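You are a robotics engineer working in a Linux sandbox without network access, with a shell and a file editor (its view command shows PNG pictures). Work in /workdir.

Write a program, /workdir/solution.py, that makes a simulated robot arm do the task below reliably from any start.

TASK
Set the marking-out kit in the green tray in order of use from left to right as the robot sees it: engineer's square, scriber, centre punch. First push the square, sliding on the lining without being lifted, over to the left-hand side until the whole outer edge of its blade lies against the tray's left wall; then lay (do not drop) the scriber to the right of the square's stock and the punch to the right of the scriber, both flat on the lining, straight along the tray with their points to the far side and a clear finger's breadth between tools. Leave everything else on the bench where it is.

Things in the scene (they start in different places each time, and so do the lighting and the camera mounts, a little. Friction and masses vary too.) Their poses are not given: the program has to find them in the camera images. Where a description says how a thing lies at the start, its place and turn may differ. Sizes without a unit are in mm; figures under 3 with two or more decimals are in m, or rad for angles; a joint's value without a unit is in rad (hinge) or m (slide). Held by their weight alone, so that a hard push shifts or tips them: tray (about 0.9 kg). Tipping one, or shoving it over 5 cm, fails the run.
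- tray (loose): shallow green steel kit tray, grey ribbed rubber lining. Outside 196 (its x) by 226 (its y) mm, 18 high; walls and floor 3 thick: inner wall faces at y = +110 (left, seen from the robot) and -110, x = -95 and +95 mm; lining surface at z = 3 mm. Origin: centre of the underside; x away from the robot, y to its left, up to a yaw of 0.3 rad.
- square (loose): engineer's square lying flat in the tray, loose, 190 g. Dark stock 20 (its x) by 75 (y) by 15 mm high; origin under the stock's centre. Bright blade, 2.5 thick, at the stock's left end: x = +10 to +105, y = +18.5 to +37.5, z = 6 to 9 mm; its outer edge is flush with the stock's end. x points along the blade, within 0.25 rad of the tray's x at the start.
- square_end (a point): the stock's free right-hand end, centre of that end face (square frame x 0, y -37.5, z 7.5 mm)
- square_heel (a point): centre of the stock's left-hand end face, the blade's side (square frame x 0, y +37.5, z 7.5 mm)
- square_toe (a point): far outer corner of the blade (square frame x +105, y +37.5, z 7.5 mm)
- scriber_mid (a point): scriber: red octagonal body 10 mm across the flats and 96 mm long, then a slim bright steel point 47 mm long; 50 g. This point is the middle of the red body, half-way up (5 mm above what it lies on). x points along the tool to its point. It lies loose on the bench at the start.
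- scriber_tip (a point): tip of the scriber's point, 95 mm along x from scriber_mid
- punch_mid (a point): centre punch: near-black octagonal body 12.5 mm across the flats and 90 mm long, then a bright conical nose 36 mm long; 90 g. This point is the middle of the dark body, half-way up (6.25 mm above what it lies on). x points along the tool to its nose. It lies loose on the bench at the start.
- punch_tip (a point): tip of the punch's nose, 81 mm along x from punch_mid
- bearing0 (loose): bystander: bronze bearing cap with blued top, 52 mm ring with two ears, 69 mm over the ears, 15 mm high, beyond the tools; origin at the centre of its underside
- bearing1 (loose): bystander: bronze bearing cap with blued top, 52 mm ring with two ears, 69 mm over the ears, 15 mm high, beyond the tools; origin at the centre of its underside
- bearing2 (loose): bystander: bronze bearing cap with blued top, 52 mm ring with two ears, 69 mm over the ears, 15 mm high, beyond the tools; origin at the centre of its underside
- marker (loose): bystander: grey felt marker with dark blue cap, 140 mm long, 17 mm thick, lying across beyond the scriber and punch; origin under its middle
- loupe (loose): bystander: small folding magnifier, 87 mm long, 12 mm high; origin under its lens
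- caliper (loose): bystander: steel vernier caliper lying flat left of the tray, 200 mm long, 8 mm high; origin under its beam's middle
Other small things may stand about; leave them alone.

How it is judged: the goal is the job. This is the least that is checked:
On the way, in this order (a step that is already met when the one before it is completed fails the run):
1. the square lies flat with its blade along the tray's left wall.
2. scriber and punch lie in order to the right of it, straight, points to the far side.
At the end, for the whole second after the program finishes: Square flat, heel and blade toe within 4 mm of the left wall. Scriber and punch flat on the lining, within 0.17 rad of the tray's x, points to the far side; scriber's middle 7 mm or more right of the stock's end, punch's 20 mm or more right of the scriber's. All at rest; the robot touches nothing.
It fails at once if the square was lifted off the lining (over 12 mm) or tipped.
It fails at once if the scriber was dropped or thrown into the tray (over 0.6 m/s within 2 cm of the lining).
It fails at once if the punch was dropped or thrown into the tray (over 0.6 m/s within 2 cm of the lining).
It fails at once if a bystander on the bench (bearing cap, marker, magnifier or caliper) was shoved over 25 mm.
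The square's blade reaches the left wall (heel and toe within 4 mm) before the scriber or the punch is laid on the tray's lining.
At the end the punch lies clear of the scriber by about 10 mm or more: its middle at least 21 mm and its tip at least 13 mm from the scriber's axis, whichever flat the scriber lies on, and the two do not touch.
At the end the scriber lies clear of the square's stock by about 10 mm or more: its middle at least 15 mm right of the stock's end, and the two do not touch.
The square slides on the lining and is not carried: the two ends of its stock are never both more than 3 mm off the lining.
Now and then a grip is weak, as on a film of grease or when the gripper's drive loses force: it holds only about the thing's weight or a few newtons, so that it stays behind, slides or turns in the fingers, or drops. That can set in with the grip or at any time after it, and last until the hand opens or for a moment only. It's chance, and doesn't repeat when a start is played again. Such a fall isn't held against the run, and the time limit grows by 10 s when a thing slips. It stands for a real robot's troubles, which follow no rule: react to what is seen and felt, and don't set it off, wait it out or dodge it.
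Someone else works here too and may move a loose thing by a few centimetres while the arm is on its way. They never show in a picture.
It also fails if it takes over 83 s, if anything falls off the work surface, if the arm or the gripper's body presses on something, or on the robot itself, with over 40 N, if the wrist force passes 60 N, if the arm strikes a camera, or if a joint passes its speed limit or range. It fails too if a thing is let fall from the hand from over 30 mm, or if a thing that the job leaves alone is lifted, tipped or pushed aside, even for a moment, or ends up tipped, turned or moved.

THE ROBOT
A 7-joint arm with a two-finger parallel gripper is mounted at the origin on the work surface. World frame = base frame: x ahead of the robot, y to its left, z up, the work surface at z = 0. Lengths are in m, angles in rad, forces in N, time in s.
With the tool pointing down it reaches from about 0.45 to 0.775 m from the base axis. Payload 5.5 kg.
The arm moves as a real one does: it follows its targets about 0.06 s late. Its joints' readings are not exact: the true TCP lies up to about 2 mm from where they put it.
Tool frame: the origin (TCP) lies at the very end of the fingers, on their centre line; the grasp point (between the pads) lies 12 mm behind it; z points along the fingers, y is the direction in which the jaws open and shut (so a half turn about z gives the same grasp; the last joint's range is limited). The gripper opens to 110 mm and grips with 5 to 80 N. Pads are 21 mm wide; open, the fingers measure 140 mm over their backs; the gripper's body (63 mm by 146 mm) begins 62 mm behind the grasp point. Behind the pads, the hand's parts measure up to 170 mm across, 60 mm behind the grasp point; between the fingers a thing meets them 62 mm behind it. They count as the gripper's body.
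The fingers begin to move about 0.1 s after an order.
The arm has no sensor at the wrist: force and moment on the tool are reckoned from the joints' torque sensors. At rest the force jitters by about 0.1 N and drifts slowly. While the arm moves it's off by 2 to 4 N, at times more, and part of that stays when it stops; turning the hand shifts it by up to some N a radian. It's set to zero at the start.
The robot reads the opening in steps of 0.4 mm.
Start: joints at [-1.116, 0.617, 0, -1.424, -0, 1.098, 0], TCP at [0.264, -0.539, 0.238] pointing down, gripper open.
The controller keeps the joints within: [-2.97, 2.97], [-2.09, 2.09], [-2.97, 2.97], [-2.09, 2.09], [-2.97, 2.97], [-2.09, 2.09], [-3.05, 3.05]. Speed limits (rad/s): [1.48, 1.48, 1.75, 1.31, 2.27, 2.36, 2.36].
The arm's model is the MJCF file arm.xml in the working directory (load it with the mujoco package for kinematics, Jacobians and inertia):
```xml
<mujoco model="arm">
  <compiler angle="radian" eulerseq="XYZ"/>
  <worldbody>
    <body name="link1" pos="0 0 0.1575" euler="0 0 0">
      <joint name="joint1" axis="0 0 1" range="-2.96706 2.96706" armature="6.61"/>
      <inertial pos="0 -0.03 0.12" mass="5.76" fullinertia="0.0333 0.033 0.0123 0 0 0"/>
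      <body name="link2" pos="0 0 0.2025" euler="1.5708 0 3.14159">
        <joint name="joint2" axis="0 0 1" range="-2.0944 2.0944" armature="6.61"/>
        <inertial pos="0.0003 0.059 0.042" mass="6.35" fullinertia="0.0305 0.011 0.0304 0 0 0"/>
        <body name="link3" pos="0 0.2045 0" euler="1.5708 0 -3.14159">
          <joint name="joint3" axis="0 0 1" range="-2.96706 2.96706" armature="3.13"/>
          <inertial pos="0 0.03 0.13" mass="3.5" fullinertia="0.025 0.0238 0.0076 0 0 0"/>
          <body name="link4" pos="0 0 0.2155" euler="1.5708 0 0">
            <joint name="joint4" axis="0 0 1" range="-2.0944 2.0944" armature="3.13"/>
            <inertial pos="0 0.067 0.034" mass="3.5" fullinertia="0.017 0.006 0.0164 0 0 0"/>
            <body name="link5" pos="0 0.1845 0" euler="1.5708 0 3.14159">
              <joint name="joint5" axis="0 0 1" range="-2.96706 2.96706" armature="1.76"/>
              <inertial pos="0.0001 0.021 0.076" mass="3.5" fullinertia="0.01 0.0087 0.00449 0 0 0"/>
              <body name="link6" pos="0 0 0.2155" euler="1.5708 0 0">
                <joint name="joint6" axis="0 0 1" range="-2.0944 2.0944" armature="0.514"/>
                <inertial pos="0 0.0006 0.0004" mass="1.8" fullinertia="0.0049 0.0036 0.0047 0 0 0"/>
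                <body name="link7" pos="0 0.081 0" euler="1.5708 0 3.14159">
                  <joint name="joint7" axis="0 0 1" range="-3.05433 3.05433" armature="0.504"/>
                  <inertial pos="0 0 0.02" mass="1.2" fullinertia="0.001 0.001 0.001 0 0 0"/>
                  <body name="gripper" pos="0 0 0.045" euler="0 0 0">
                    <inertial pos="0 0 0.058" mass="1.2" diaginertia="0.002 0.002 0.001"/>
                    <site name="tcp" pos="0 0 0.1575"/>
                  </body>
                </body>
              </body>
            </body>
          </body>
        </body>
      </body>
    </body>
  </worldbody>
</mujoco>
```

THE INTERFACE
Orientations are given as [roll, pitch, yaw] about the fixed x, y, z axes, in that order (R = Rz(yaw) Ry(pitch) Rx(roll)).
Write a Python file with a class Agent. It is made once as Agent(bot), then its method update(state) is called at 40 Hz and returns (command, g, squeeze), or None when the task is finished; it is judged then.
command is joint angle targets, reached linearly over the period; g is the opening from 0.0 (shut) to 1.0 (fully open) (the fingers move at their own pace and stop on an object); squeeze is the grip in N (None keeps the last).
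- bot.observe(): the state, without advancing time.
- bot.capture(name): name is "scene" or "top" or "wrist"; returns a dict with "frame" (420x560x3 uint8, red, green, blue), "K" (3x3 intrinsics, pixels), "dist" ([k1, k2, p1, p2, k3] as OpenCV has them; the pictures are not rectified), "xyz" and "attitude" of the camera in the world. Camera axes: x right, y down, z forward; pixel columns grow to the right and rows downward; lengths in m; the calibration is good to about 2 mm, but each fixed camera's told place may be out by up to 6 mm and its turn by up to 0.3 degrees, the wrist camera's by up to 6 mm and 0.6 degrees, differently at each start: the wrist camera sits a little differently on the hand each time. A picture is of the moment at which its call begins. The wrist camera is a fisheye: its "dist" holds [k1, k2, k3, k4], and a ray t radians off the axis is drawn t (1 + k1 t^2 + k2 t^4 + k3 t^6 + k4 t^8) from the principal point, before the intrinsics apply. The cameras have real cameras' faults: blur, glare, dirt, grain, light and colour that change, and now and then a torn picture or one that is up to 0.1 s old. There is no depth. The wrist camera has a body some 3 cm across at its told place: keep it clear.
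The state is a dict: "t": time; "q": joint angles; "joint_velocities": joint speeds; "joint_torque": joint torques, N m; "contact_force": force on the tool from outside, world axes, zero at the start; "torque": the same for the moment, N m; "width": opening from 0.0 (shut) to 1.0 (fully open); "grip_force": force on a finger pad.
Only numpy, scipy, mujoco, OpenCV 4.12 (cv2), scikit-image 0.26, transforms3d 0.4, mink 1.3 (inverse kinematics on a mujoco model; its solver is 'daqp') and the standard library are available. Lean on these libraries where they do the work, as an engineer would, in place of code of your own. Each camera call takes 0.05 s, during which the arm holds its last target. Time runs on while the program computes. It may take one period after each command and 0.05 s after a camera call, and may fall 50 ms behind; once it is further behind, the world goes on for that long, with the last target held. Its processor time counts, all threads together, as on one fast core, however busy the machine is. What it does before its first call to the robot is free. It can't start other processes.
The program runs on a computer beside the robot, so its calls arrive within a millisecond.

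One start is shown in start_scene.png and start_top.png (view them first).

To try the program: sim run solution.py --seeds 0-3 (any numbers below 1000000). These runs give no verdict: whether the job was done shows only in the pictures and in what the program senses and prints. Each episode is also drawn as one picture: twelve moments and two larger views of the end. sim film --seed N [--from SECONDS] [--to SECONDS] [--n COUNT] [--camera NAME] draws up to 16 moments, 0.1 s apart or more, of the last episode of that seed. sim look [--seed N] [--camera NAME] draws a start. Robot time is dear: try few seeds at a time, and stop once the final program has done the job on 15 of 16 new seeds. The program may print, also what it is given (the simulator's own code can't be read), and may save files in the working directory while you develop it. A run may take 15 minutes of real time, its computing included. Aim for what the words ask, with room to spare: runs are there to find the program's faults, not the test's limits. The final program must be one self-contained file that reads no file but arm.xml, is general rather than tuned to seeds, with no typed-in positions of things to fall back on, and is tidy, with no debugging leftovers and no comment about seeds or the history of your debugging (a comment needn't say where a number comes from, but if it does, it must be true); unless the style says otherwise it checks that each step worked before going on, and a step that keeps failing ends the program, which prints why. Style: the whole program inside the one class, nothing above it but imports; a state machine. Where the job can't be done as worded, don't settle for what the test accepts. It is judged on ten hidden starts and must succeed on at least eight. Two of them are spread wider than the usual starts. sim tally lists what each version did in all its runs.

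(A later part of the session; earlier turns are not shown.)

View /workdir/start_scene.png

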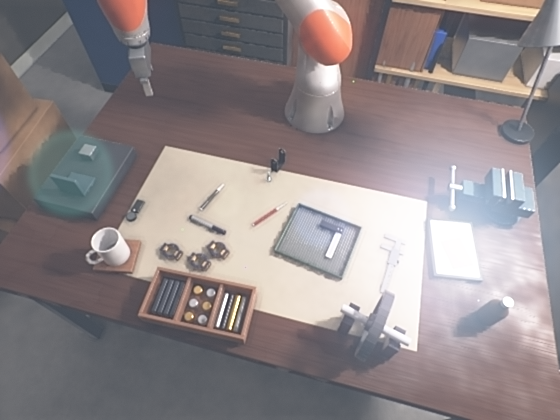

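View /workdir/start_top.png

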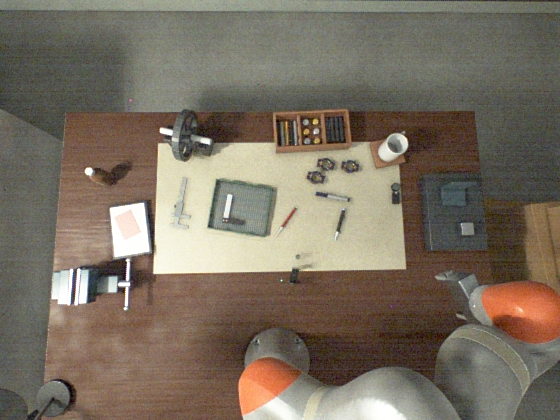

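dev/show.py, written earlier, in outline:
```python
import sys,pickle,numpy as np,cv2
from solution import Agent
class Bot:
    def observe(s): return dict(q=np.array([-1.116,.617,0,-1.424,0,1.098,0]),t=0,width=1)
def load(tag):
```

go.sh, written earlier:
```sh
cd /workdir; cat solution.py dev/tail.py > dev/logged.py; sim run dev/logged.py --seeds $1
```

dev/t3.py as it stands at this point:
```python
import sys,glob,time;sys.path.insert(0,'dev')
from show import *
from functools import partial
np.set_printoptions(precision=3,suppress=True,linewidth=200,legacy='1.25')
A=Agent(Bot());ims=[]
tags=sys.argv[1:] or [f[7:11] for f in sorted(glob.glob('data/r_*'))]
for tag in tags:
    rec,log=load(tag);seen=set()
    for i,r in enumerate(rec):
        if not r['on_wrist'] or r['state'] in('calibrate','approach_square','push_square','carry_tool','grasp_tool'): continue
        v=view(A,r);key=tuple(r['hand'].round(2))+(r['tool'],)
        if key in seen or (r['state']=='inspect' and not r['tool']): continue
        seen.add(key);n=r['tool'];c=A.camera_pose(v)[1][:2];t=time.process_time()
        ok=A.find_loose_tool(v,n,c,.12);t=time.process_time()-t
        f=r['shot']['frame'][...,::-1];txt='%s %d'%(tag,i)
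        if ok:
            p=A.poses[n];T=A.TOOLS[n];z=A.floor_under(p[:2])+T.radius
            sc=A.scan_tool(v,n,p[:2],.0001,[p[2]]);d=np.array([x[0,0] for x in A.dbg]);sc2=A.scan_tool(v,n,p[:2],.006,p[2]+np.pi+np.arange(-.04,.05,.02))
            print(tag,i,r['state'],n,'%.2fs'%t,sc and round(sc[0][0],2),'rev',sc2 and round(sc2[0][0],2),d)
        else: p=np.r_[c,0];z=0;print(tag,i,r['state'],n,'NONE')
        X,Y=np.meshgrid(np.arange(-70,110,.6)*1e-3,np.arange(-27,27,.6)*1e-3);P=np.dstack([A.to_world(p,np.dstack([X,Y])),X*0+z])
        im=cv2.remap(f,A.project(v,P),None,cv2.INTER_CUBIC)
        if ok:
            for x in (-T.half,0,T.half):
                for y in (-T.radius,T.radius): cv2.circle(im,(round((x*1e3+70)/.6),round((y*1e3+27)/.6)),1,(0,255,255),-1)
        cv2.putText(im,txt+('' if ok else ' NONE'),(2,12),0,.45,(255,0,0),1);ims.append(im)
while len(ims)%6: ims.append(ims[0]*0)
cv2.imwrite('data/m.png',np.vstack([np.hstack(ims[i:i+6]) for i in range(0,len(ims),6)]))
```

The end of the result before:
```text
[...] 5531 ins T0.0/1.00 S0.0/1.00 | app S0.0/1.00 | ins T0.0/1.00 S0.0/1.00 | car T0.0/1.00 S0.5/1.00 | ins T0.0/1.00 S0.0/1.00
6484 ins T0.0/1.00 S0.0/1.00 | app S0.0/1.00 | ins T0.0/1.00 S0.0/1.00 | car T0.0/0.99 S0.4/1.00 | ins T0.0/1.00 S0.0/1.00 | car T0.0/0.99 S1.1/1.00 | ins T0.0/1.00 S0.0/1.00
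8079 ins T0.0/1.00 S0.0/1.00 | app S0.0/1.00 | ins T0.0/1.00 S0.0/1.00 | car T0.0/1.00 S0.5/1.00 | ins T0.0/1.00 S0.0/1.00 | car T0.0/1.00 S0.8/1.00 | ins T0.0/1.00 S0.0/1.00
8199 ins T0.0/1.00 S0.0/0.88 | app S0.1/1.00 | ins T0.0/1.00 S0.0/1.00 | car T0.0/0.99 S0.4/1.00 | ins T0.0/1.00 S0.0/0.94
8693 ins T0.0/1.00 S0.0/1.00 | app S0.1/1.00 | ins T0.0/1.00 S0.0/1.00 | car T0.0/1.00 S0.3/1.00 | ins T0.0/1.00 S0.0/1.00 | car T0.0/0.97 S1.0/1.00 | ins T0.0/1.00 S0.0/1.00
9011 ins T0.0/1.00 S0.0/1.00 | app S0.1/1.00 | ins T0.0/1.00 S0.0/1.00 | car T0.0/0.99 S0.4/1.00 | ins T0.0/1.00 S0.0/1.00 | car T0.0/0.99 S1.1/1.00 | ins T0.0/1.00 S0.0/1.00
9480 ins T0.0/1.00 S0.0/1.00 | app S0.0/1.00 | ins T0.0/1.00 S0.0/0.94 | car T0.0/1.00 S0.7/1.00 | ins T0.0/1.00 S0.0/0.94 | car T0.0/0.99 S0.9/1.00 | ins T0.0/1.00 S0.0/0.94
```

```bash
cd /workdir; cat > dev/inject.py <<'E'
Logged=Agent
class Agent(Logged):
    def update(s,st):
        r=super().update(st)
        if r is None: return r
        d=s.__dict__.setdefault('inj',{})
        if s.state=='carry_tool' and s.tool not in d and s.hand[2]>.07:
            y=s.to_local(s.poses['tray'],s.hand[:2])[1]
            lim=[-.16,-.13,-.10,-.07][(int(s.tag)+(s.tool=='punch')*2)%4]
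            if y>lim: d[s.tool]=st['t'];print('   INJECT',s.tool,lim,st['t'])
        if any(0<=st['t']-t<.15 for t in d.values()): return r[0],.22,r[2]
        return r
E
cat > dev/goi.sh <<'E'
cd /workdir; cat solution.py dev/tail.py dev/inject.py > dev/injected.py; sim run dev/injected.py --seeds $1
E
bash dev/go.sh 11-14 | grep -v "drawn\|off its"; bash dev/goi.sh 15-18 | grep -v "heel"
```

```text
seed 11: ran (49.45 s, 1.7 s of it while the program computed)
  peaks (forces smoothed over 0.04 s; joint_speed as a share of its limit): {'wrist_N': 9.15, 'joint_speed': 0.78}
  printed:
    TAG 4036
       mount [  1.9  -5.   -3.6  -2.1 -10.7  -0.7]
      7.1 s  heel and toe are 19.2 and 38.6 mm from the wall
     13.6 s  heel and toe are 1.1 and 1.2 mm from the wall
       hold 2.28 5.0 0.005
     29.2 s  heel and toe are 1.1 and 1.2 mm from the wall
       hold 1.80 5.0 0.005
     47.8 s  heel and toe are 1.1 and 1.2 mm from the wall
     47.8 s  the kit is set out
     calibrate@0.2 inspect@6.3 approach_square@7.1 push_square@9.0 inspect@12.3 find_tool@13.6 approach_tool@15.9 grasp_tool@18.2 carry_tool@21.4 lay_tool@24.2 inspect@27.9 find_tool@29.2 approach_tool@32.7 grasp_tool@35.4 carry_tool@38.6 lay_tool@42.4 inspect@46.5 done@47.8
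seed 12: ran (46.45 s, 1.62 s of it while the program computed)
  peaks (forces smoothed over 0.04 s; joint_speed as a share of its limit): {'wrist_N': 9.34, 'joint_speed': 0.78}
  printed:
    TAG 9214
       mount [-0.4  0.6  4.2  0.7 11.3  0.9]
      7.3 s  heel and toe are 96.4 and 116.4 mm from the wall
     14.8 s  heel and toe are 1.3 and 0.9 mm from the wall
       hold 3.71 5.0 0.005
     29.4 s  heel and toe are 1.1 and 1.2 mm from the wall
       hold 2.67 5.0 0.005
     44.9 s  heel and toe are 1.3 and 1.1 mm from the wall
     44.9 s  the kit is set out
     calibrate@0.2 inspect@6.6 approach_square@7.3 push_square@9.2 inspect@13.6 find_tool@14.8 approach_tool@16.7 grasp_tool@19.1 carry_tool@22.3 lay_tool@24.5 inspect@28.2 find_tool@29.4 approach_tool@31.7 grasp_tool@33.6 carry_tool@36.8 lay_tool@39.9 inspect@43.6 done@44.9
seed 13: ran (45.17 s, 1.39 s of it while the program computed)
  peaks (forces smoothed over 0.04 s; joint_speed as a share of its limit): {'wrist_N': 10.64, 'joint_speed': 0.78}; upsets: ['scriber was moved 32 mm at 1.2 s']
  printed:
    TAG 4987
       mount [-1.9 -2.1  2.3 -6.5 -0.8 -0.5]
      6.3 s  heel and toe are 136.8 and 162.7 mm from the wall
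     14.5 s  heel and toe are 0.9 and 0.9 mm from the wall
       hold 2.88 6.0 0.005
     28.8 s  heel and toe are 1.0 and 0.9 mm from the wall
       hold 2.33 5.0 0.005
     43.6 s  heel and toe are 1.0 and 0.9 mm from the wall
     43.6 s  the kit is set out
     calibrate@0.2 inspect@5.7 approach_square@6.3 push_square@8.2 inspect@13.2 find_tool@14.5 approach_tool@16.0 grasp_tool@17.9 carry_tool@21.1 lay_tool@23.8 inspect@27.5 find_tool@28.8 approach_tool@31.0 grasp_tool@32.3 carry_tool@35.6 lay_tool@38.6 inspect@42.3 done@43.6
seed 14: ran (43.43 s, 1.38 s of it while the program computed)
  peaks (forces smoothed over 0.04 s; joint_speed as a share of its limit): {'wrist_N': 10.46, 'joint_speed': 0.78}
  printed:
    TAG 5968
       mount [-0.5 -3.4  0.1 -2.1  5.6  1.1]
      6.2 s  heel and toe are 88.2 and 76.9 mm from the wall
     13.5 s  heel and toe are 0.9 and 0.9 mm from the wall
       hold 2.94 6.0 0.005
     27.4 s  heel and toe are 0.9 and 0.9 mm from the wall
       hold 2.26 6.0 0.005
     41.9 s  heel and toe are 1.0 and 0.8 mm from the wall
     41.9 s  the kit is set out
     calibrate@0.2 inspect@5.5 approach_square@6.2 push_square@8.0 inspect@12.2 find_tool@13.5 approach_tool@15.1 grasp_tool@17.1 carry_tool@20.3 lay_tool@22.4 inspect@26.1 find_tool@27.4 approach_tool@29.3 grasp_tool@31.0 carry_tool@34.1 lay_tool@36.9 inspect@40.6 done@41.9
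4 run
seed 15: ran (50.23 s, 2.08 s of it while the program computed)
  peaks (forces smoothed over 0.04 s; joint_speed as a share of its limit): {'wrist_N': 5.77, 'joint_speed': 0.78}
  printed:
    TAG 8607
       mount [6.  0.  3.2 5.9 5.3 1.4]
       INJECT scriber -0.07 22.2583
     22.9 s  the scriber slipped out of the fingers
       hold 2.70 5.0 0.005
     35.6 s  the scriber is off its place by 0.9, 3.1 mm, 0.009 rad
       INJECT punch -0.13 45.3083
     46.0 s  the punch slipped out of the fingers
     48.7 s  giving up: there is no room for the fingers beside the punch
     calibrate@0.2 inspect@6.2 approach_square@7.1 push_square@9.0 inspect@12.6 find_tool@13.8 approach_tool@15.8 grasp_tool@17.0 carry_tool@20.0 recover_tool@22.9 find_tool@22.9 approach_tool@24.2 grasp_tool@25.6 carry_tool@28.8 lay_tool@30.6 inspect@34.3 find_tool@35.6 approach_tool@38.1 grasp_tool@39.6 carry_tool@42.9 recover_tool@46.0 find_tool@46.0 approach_tool@47.3 grasp_tool@48.7 failed@48.7
seed 16: ran (51.59 s, 1.94 s of it while the program computed)
  peaks (forces smoothed over 0.04 s; joint_speed as a share of its limit): {'wrist_N': 12.04, 'joint_speed': 0.78}; upsets: ['scriber was moved 20 mm at 1.4 s']
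  printed:
    TAG 9373
       mount [ 2.2 -4.6  2.1 -0.1  0.4 -0.1]
       INJECT scriber -0.13 23.7417
     24.4 s  the scriber slipped out of the fingers
       hold 2.77 5.0 0.005
     37.2 s  the scriber is off its place by 1.0, 0.0 mm, 0.004 rad
       INJECT punch -0.07 47.0417
     47.8 s  the punch slipped out of the fingers
     50.1 s  giving up: there is no room for the fingers beside the punch
     calibrate@0.2 inspect@6.1 approach_square@6.9 push_square@8.8 inspect@13.1 find_tool@14.4 approach_tool@16.6 grasp_tool@18.8 carry_tool@22.0 recover_tool@24.4 find_tool@24.4 approach_tool@25.7 grasp_tool@27.2 carry_tool@30.4 lay_tool@32.2 inspect@35.9 find_tool@37.2 approach_tool@39.6 grasp_tool@41.3 carry_tool@44.4 recover_tool@47.8 find_tool@47.8 approach_tool@49.1 grasp_tool@50.1 failed@50.1
seed 17: stopped at 83.00 s: out of time (83.0 s, 3.88 s of it while the program computed)
  peaks (forces smoothed over 0.04 s; joint_speed as a share of its limit): {'wrist_N': 12.05, 'joint_speed': 0.78}
  printed:
    TAG 4541
       mount [ 3.6  2.1  4.1 -0.3 -7.5 -0. ]
       INJECT scriber -0.13 22.0167
     22.7 s  the scriber slipped out of the fingers
       hold 2.86 4.0 0.005
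     35.2 s  the scriber is off its place by -0.0, 0.1 mm, -0.001 rad
       INJECT punch -0.07 44.8833
     45.6 s  the punch slipped out of the fingers
     51.8 s  the grip on the punch failed
     63.9 s  the grip on the punch failed
     70.8 s  the grip on the punch failed
     81.8 s  the punch is not between the fingers
seed 18: ran (64.24 s, 3.17 s of it while the program computed)
  peaks (forces smoothed over 0.04 s; joint_speed as a share of its limit): {'wrist_N': 3.72, 'joint_speed': 0.77}; upsets: ['scriber was moved 35 mm at 1.4 s']
  printed:
    TAG 9272
       mount [-0.7 -4.9  2.8 -1.4  4.2  0.8]
       INJECT scriber -0.16 21.3583
     22.0 s  the scriber slipped out of the fingers
     26.8 s  the scriber is not between the fingers
     32.2 s  the scriber is not between the fingers
     37.6 s  the scriber is not between the fingers
     43.1 s  the scriber is not between the fingers
     48.5 s  the scriber is not between the fingers
     54.0 s  the scriber is not between the fingers
     59.4 s  the scriber is not between the fingers
     62.8 s  giving up: the step grasp_tool keeps failing
     calibrate@0.2 inspect@5.8 approach_square@6.5 push_square@8.4 inspect@12.4 find_tool@13.6 approach_tool@15.1 grasp_tool@16.7 carry_tool@19.8 recover_tool@22.0 find_tool@22.0 approach_tool@23.3 grasp_tool@24.7 find_tool@27.4 approach_tool@28.7 grasp_tool@30.2 find_tool@32.9 approach_tool@34.1 grasp_tool@35.6 find_tool@38.2 approach_tool@39.5 grasp_tool@41.0 find_tool@43.7 approach_tool@45.0 grasp_tool@46.4 find_tool@49.1 approach_tool@50.4 grasp_tool@51.9 find_tool@54.6 approach_tool@55.9 grasp_tool@57.3 find_tool@60.0 approach_tool@61.3 grasp_tool@62.8
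seed 15 drawn, picture: /workdir/pics/film_29_15.png
seed 16 drawn, picture: /workdir/pics/film_29_16.png
seed 17 drawn, picture: /workdir/pics/film_29_17.png
seed 18 drawn, picture: /workdir/pics/film_29_18.png
4 run
```

```bash
cd /workdir; cat > dev/pick.py <<'E'
import sys,os;sys.path.insert(0,'dev')
from show import *
ims=[]
for a in sys.argv[1:]:
    tag,*ts=a.split(':');rec,_=load(tag)
    for t in ts:
        i=int(np.argmin([abs(r['sensed']['t']-float(t)) for r in rec]));os.system(f'python dev/show.py {tag} {i}');ims.append(cv2.resize(cv2.imread('data/m.png'),None,fx=.66,fy=.66,interpolation=cv2.INTER_AREA))
while len(ims)%4: ims.append(ims[0]*0)
cv2.imwrite('data/m.png',np.vstack([np.hstack(ims[i:i+4]) for i in range(0,len(ims),4)]))
E
python dev/pick.py 8607:25.6:48.7 9373:27.2:50.1 4541:47:48.5:50.5:56 9272:23.3:24.7:26.8 4036:31.5
```

View /workdir/data/m.png

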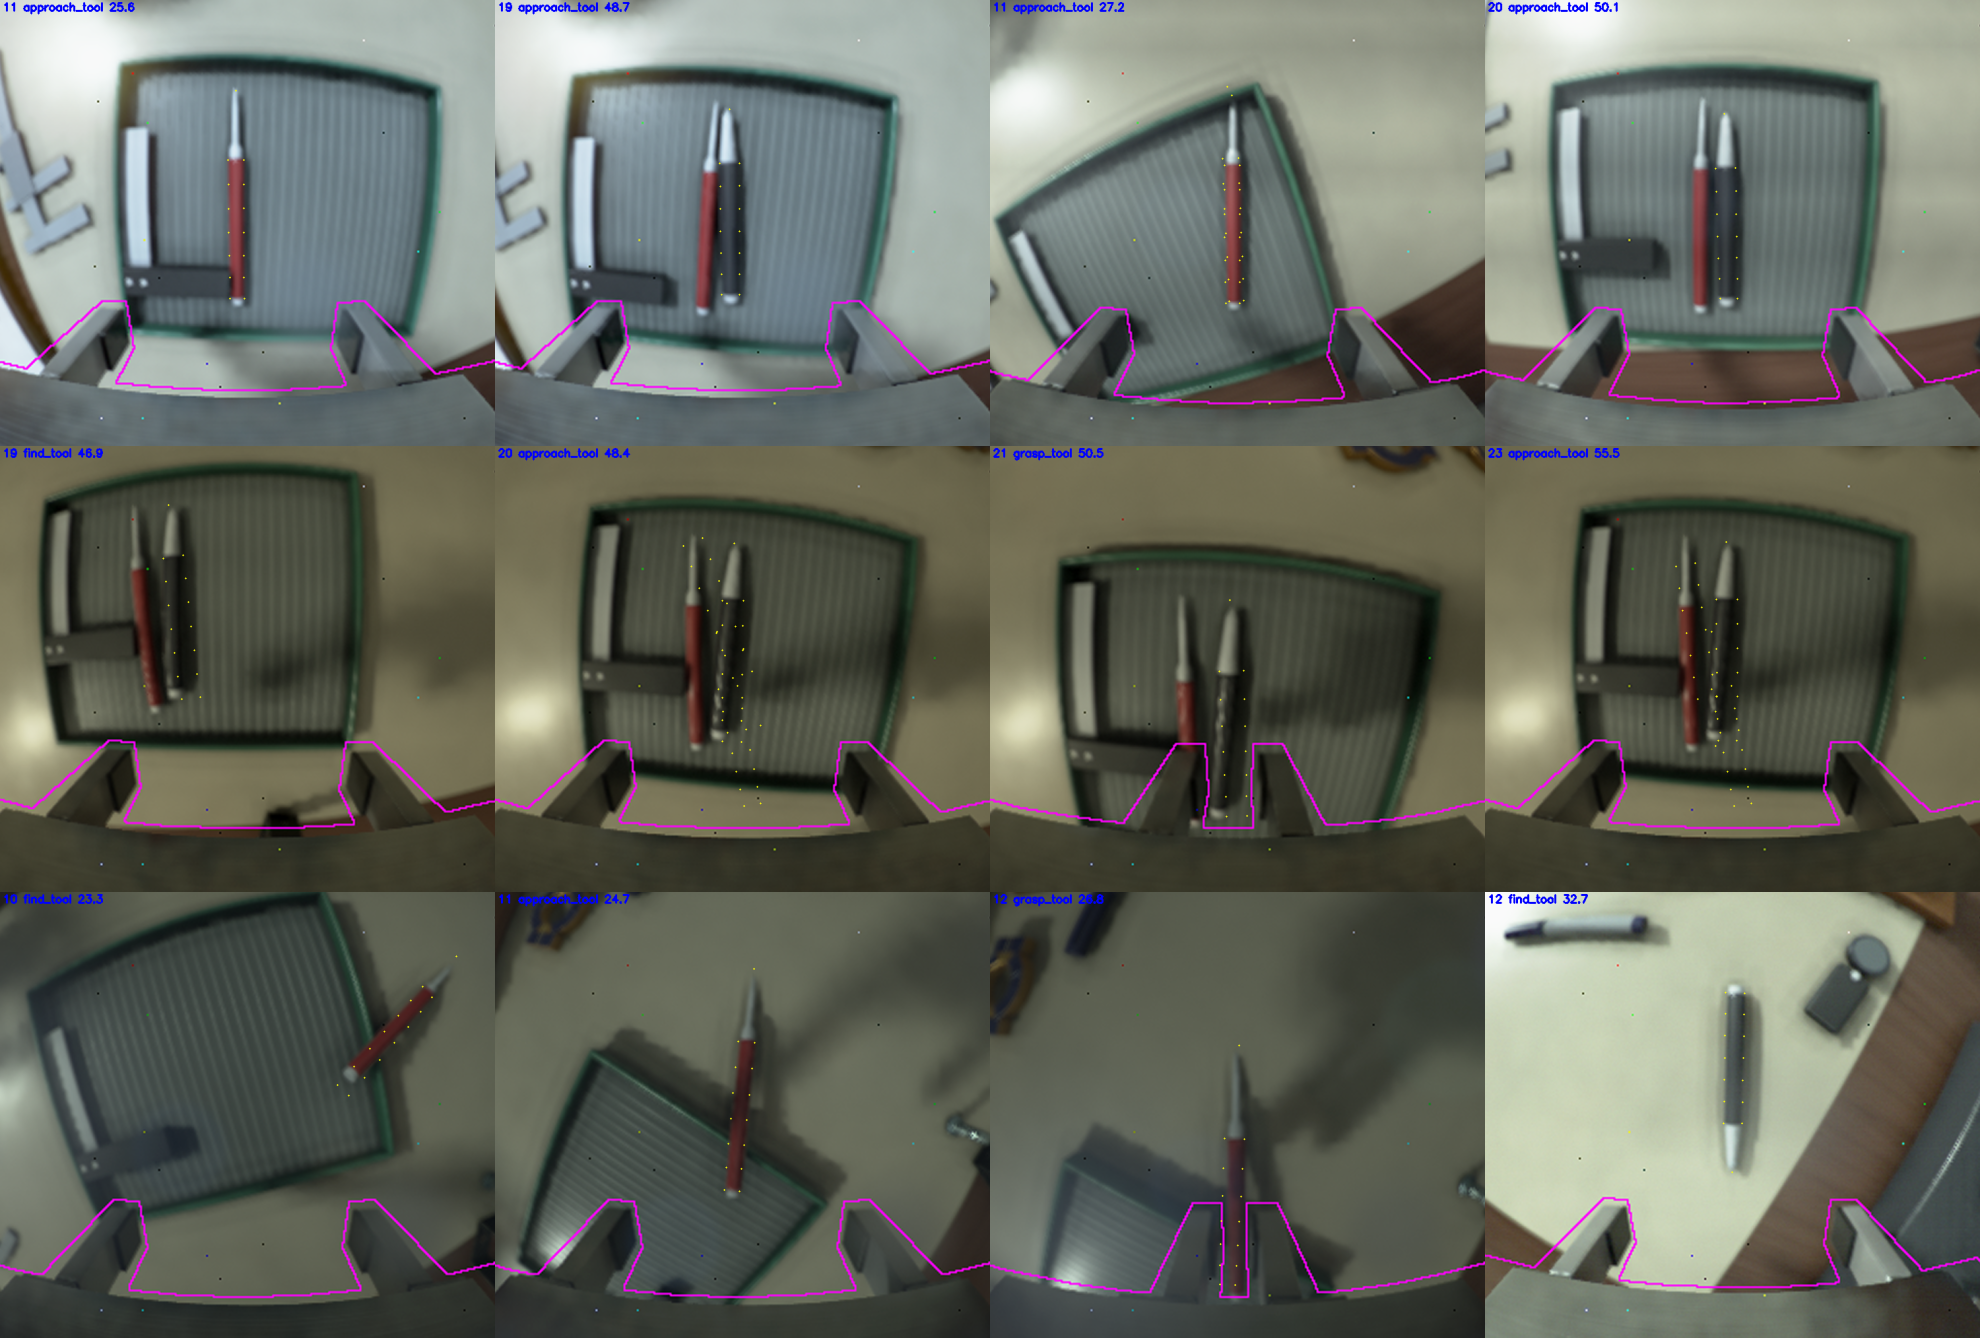

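```bash
cd /workdir; python dev/t3.py 4541 9272 4036 9214 4987 5968| cut -c1-120
```

View /workdir/data/m.png

```text
Traceback (most recent call last):
  File "/workdir/dev/t3.py", line 18, in <module>
    sc=A.scan_tool(v,n,p[:2],.0001,[p[2]]);d=np.array([x[0,0] for x in A.dbg]);sc2=A.scan_tool(v,n,p[:2],.006,p[2]+np.pi+np.arange(-.04,.05,.02))
TypeError: Agent.scan_tool() missing 1 required positional argument: 'underside'
```

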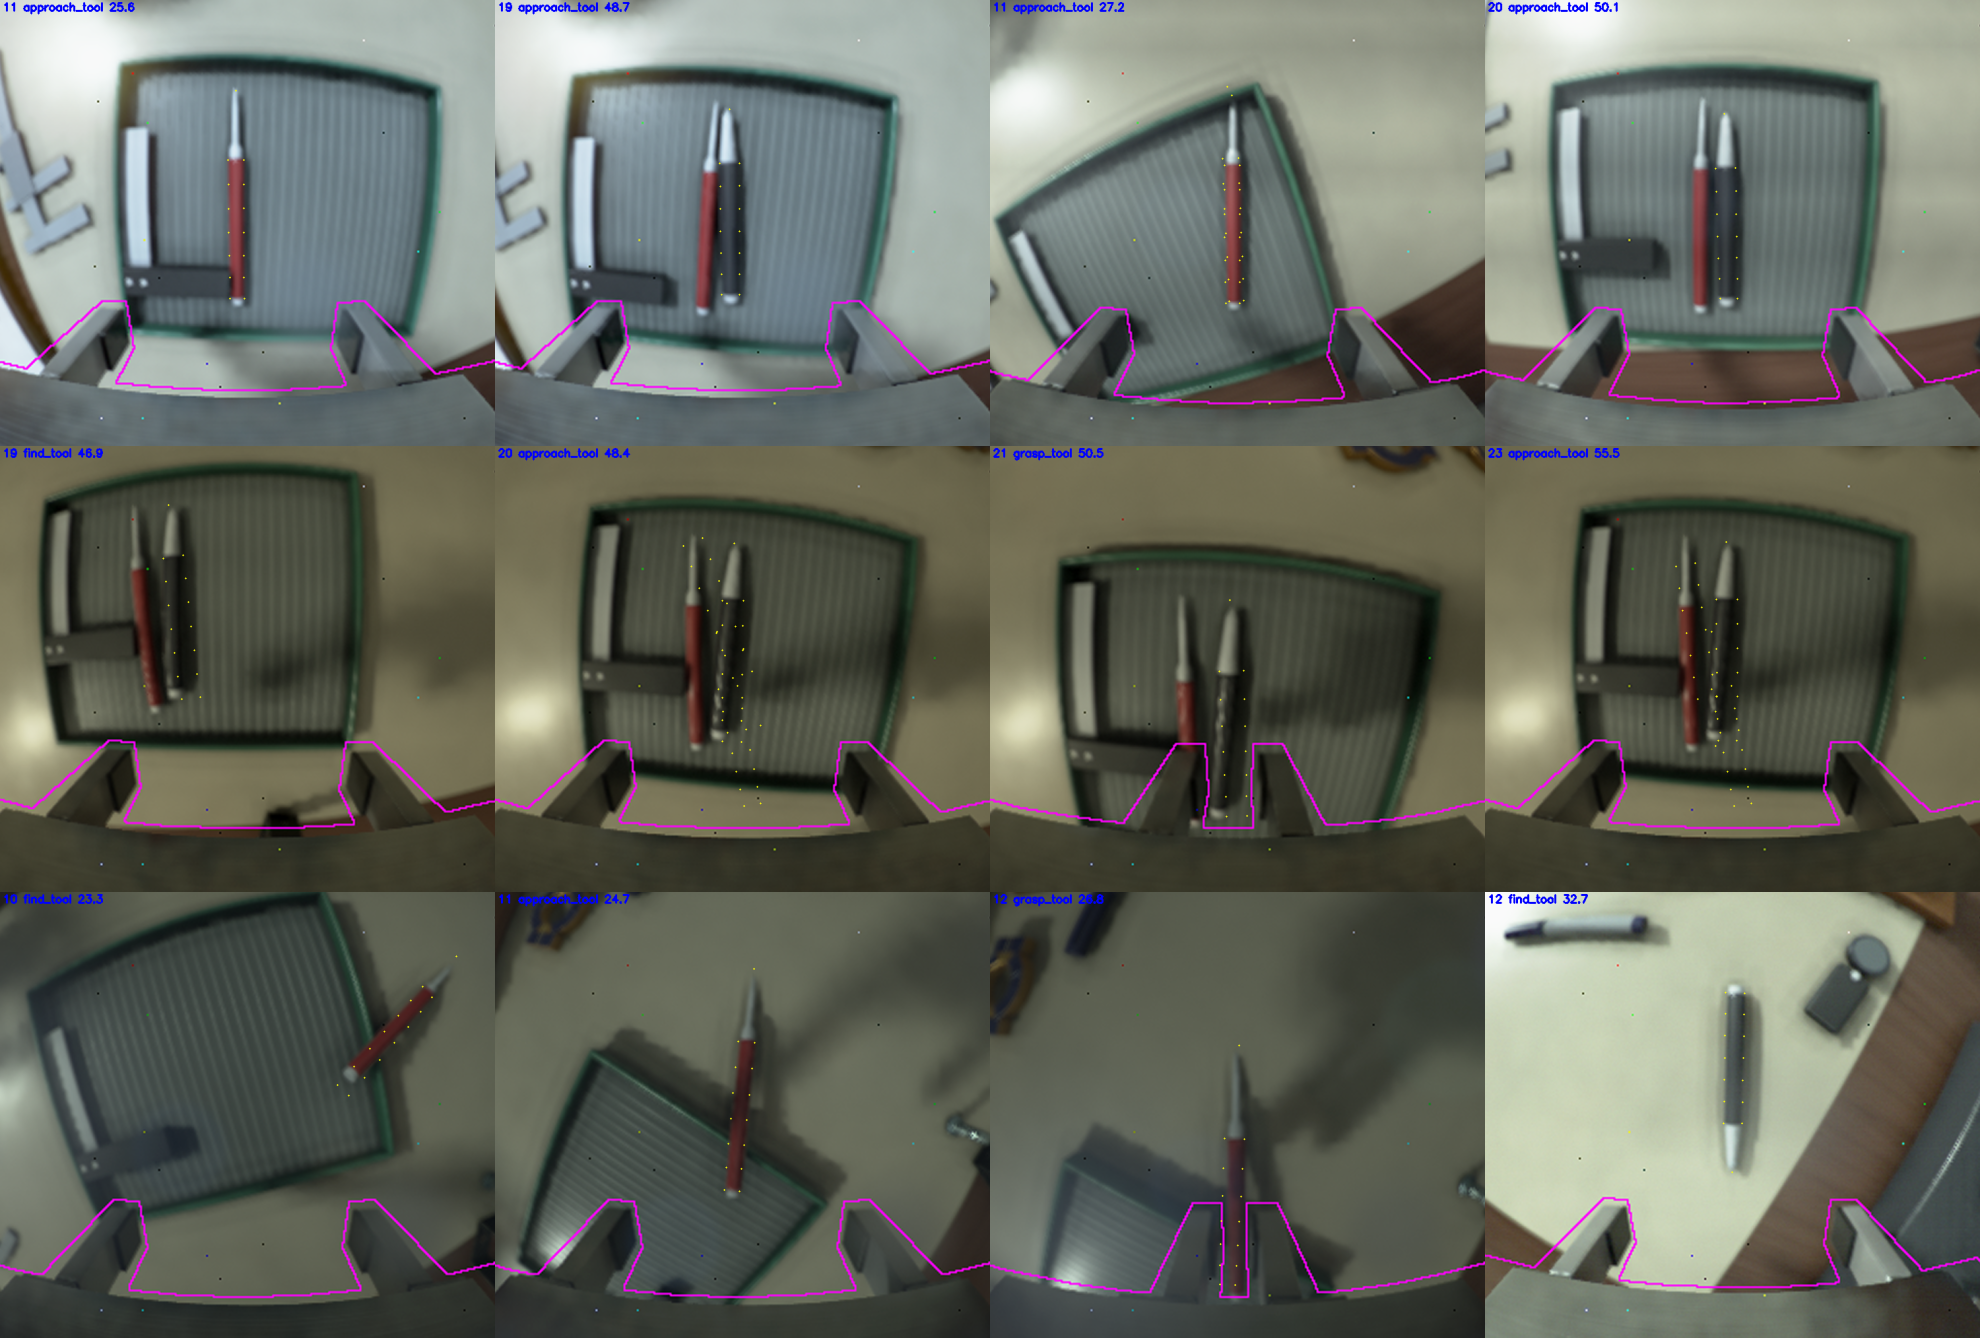

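```bash
cd /workdir; sed -i 's/\.0001,\[p\[2\]\])/.0001,[p[2]],z-T.radius)/; s/np.arange(-.04,.05,.02))/np.arange(-.04,.05,.02),z-T.radius)/; s/z=A.floor_under(p\[:2\])+T.radius/z=A.underside(n,p,0.)+T.radius/' dev/t3.py
sed -i 's/(weakest > 0) \&/(weakest > -0.15) \&/' solution.py; python dev/t3.py 4541 9272 4036 9214 4987 5968| cut -c1-120
```

View /workdir/data/m.png

```text
4541 7 find_tool scriber 0.56s 4.06 rev [] [1.697 0.712 0.3   0.378 0.319 0.673 0.732]
4541 8 approach_tool scriber 0.56s 4.08 rev [] [1.626 0.715 0.32  0.429 0.389 0.617 0.695]
4541 10 find_tool scriber 0.50s 4.89 rev [] [1.467 0.97  0.573 0.638 0.518 0.797 0.695]
4541 11 approach_tool scriber 0.52s 4.56 rev [] [1.299 0.879 0.459 0.757 0.455 0.744 0.649]
4541 14 inspect scriber 0.65s 4.82 rev [] [1.711 0.774 0.429 0.679 0.505 0.787 0.766]
4541 15 find_tool punch 0.75s 3.61 rev [] [0.941 0.535 0.355 0.662 0.463 0.702 0.016]
4541 16 approach_tool punch 0.71s 3.76 rev [] [0.921 0.438 0.319 0.719 0.702 0.655 0.01 ]
4541 19 find_tool punch 0.68s 3.72 rev [] [0.867 0.954 0.584 0.969 0.594 0.052 0.008]
4541 20 approach_tool punch NONE
4541 22 find_tool punch 0.69s 1.54 rev [] [ 0.782    nan    nan  0.348  0.094  0.042 -0.083]
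4541 23 approach_tool punch NONE
4541 24 approach_tool punch 0.66s 1.95 rev [] [ 0.792  0.049 -0.049  0.524  0.276  0.029 -0.021]
4541 25 approach_tool punch 0.74s [] rev [] [ 0.171    nan    nan  0.209  0.06   0.277 -0.107]
4541 30 find_tool punch 0.63s 1.56 rev [] [ 0.825    nan    nan  0.262  0.085  0.188 -0.066]
9272 7 find_tool scriber 0.54s 3.3 rev [] [1.336 0.473 0.228 0.532 0.304 0.531 0.53 ]
9272 8 approach_tool scriber 0.71s 3.44 rev [] [1.265 0.487 0.25  0.588 0.398 0.577 0.497]
9272 10 find_tool scriber 0.58s 1.96 rev [] [ 1.168  0.039 -0.012  0.31   0.171  0.068  0.521]
9272 11 approach_tool scriber 0.67s 3.4 rev [] [1.273 0.597 0.323 0.43  0.235 0.519 0.529]
9272 13 find_tool scriber 0.61s 3.28 rev [] [1.207 0.612 0.341 0.341 0.231 0.533 0.627]
9272 14 approach_tool scriber 0.64s 2.99 rev [] [1.106 0.499 0.208 0.413 0.205 0.467 0.527]
4036 7 find_tool scriber 0.54s 2.81 rev [] [0.871 0.614 0.303 0.331 0.265 0.367 0.454]
4036 8 approach_tool scriber 0.48s 2.96 rev [] [1.193 0.529 0.271 0.358 0.182 0.44  0.508]
4036 11 inspect scriber 0.60s 3.69 rev [] [1.12  0.616 0.35  0.633 0.442 0.531 0.516]
4036 12 find_tool punch 0.67s 2.7 rev [] [0.619 0.498 0.397 0.521 0.348 0.388 0.003]
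4036 13 approach_tool punch 0.75s 2.9 rev [] [ 0.773  0.406  0.321  0.63   0.425  0.31  -0.012]
4036 16 inspect punch 0.58s [] rev [] [ 0.213  0.027 -0.082  0.656  0.03  -0.067 -0.1  ]
9214 7 find_tool scriber 0.73s 4.25 rev [] [1.466 0.744 0.322 0.694 0.452 0.733 0.65 ]
9214 8 approach_tool scriber 0.53s 4.42 rev [] [1.581 0.672 0.241 0.783 0.492 0.764 0.737]
9214 11 inspect scriber 0.51s 4.77 rev [] [1.606 0.851 0.385 0.599 0.539 0.798 0.76 ]
9214 12 find_tool punch 0.71s 3.29 rev [] [0.576 0.718 0.39  0.79  0.483 0.299 0.004]
9214 13 approach_tool punch 0.72s 3.74 rev [] [ 0.686  0.643  0.406  0.942  0.601  0.348 -0.004]
9214 16 inspect punch 0.68s 4.29 rev [] [ 0.804  0.914  0.596  0.99   0.838  0.286 -0.007]
4987 7 find_tool scriber 0.52s 3.51 rev [] [1.138 0.717 0.421 0.402 0.342 0.562 0.526]
4987 8 approach_tool scriber 0.59s 3.38 rev [] [1.198 0.57  0.228 0.54  0.35  0.577 0.544]
4987 11 inspect scriber 0.59s 4.17 rev [] [1.289 0.839 0.401 0.497 0.443 0.71  0.643]
4987 12 find_tool punch 0.68s 3.46 rev [] [0.736 0.585 0.328 0.771 0.564 0.541 0.01 ]
4987 13 approach_tool punch 0.61s 3.46 rev [] [0.739 0.554 0.28  0.784 0.569 0.58  0.014]
4987 16 inspect punch 0.60s 1.73 rev [] [ 0.686    nan    nan  0.591  0.257  0.113 -0.022]
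5968 7 find_tool scriber 0.43s 3.42 rev [] [1.287 0.558 0.319 0.476 0.332 0.531 0.572]
5968 8 approach_tool scriber 0.52s 3.49 rev [] [1.29  0.526 0.259 0.537 0.38  0.574 0.569]
5968 11 inspect scriber 0.49s 4.07 rev [] [1.292 0.789 0.368 0.49  0.451 0.675 0.65 ]
5968 12 find_tool punch 0.58s 3.21 rev [] [ 0.612  0.637  0.402  0.722  0.507  0.36  -0.029]
5968 13 approach_tool punch 0.55s 3.47 rev [] [0.769 0.559 0.328 0.865 0.597 0.43  0.007]
5968 16 inspect punch 0.62s [] rev [] [ 0.659    nan    nan  0.671 -0.022  0.106 -0.015]
```

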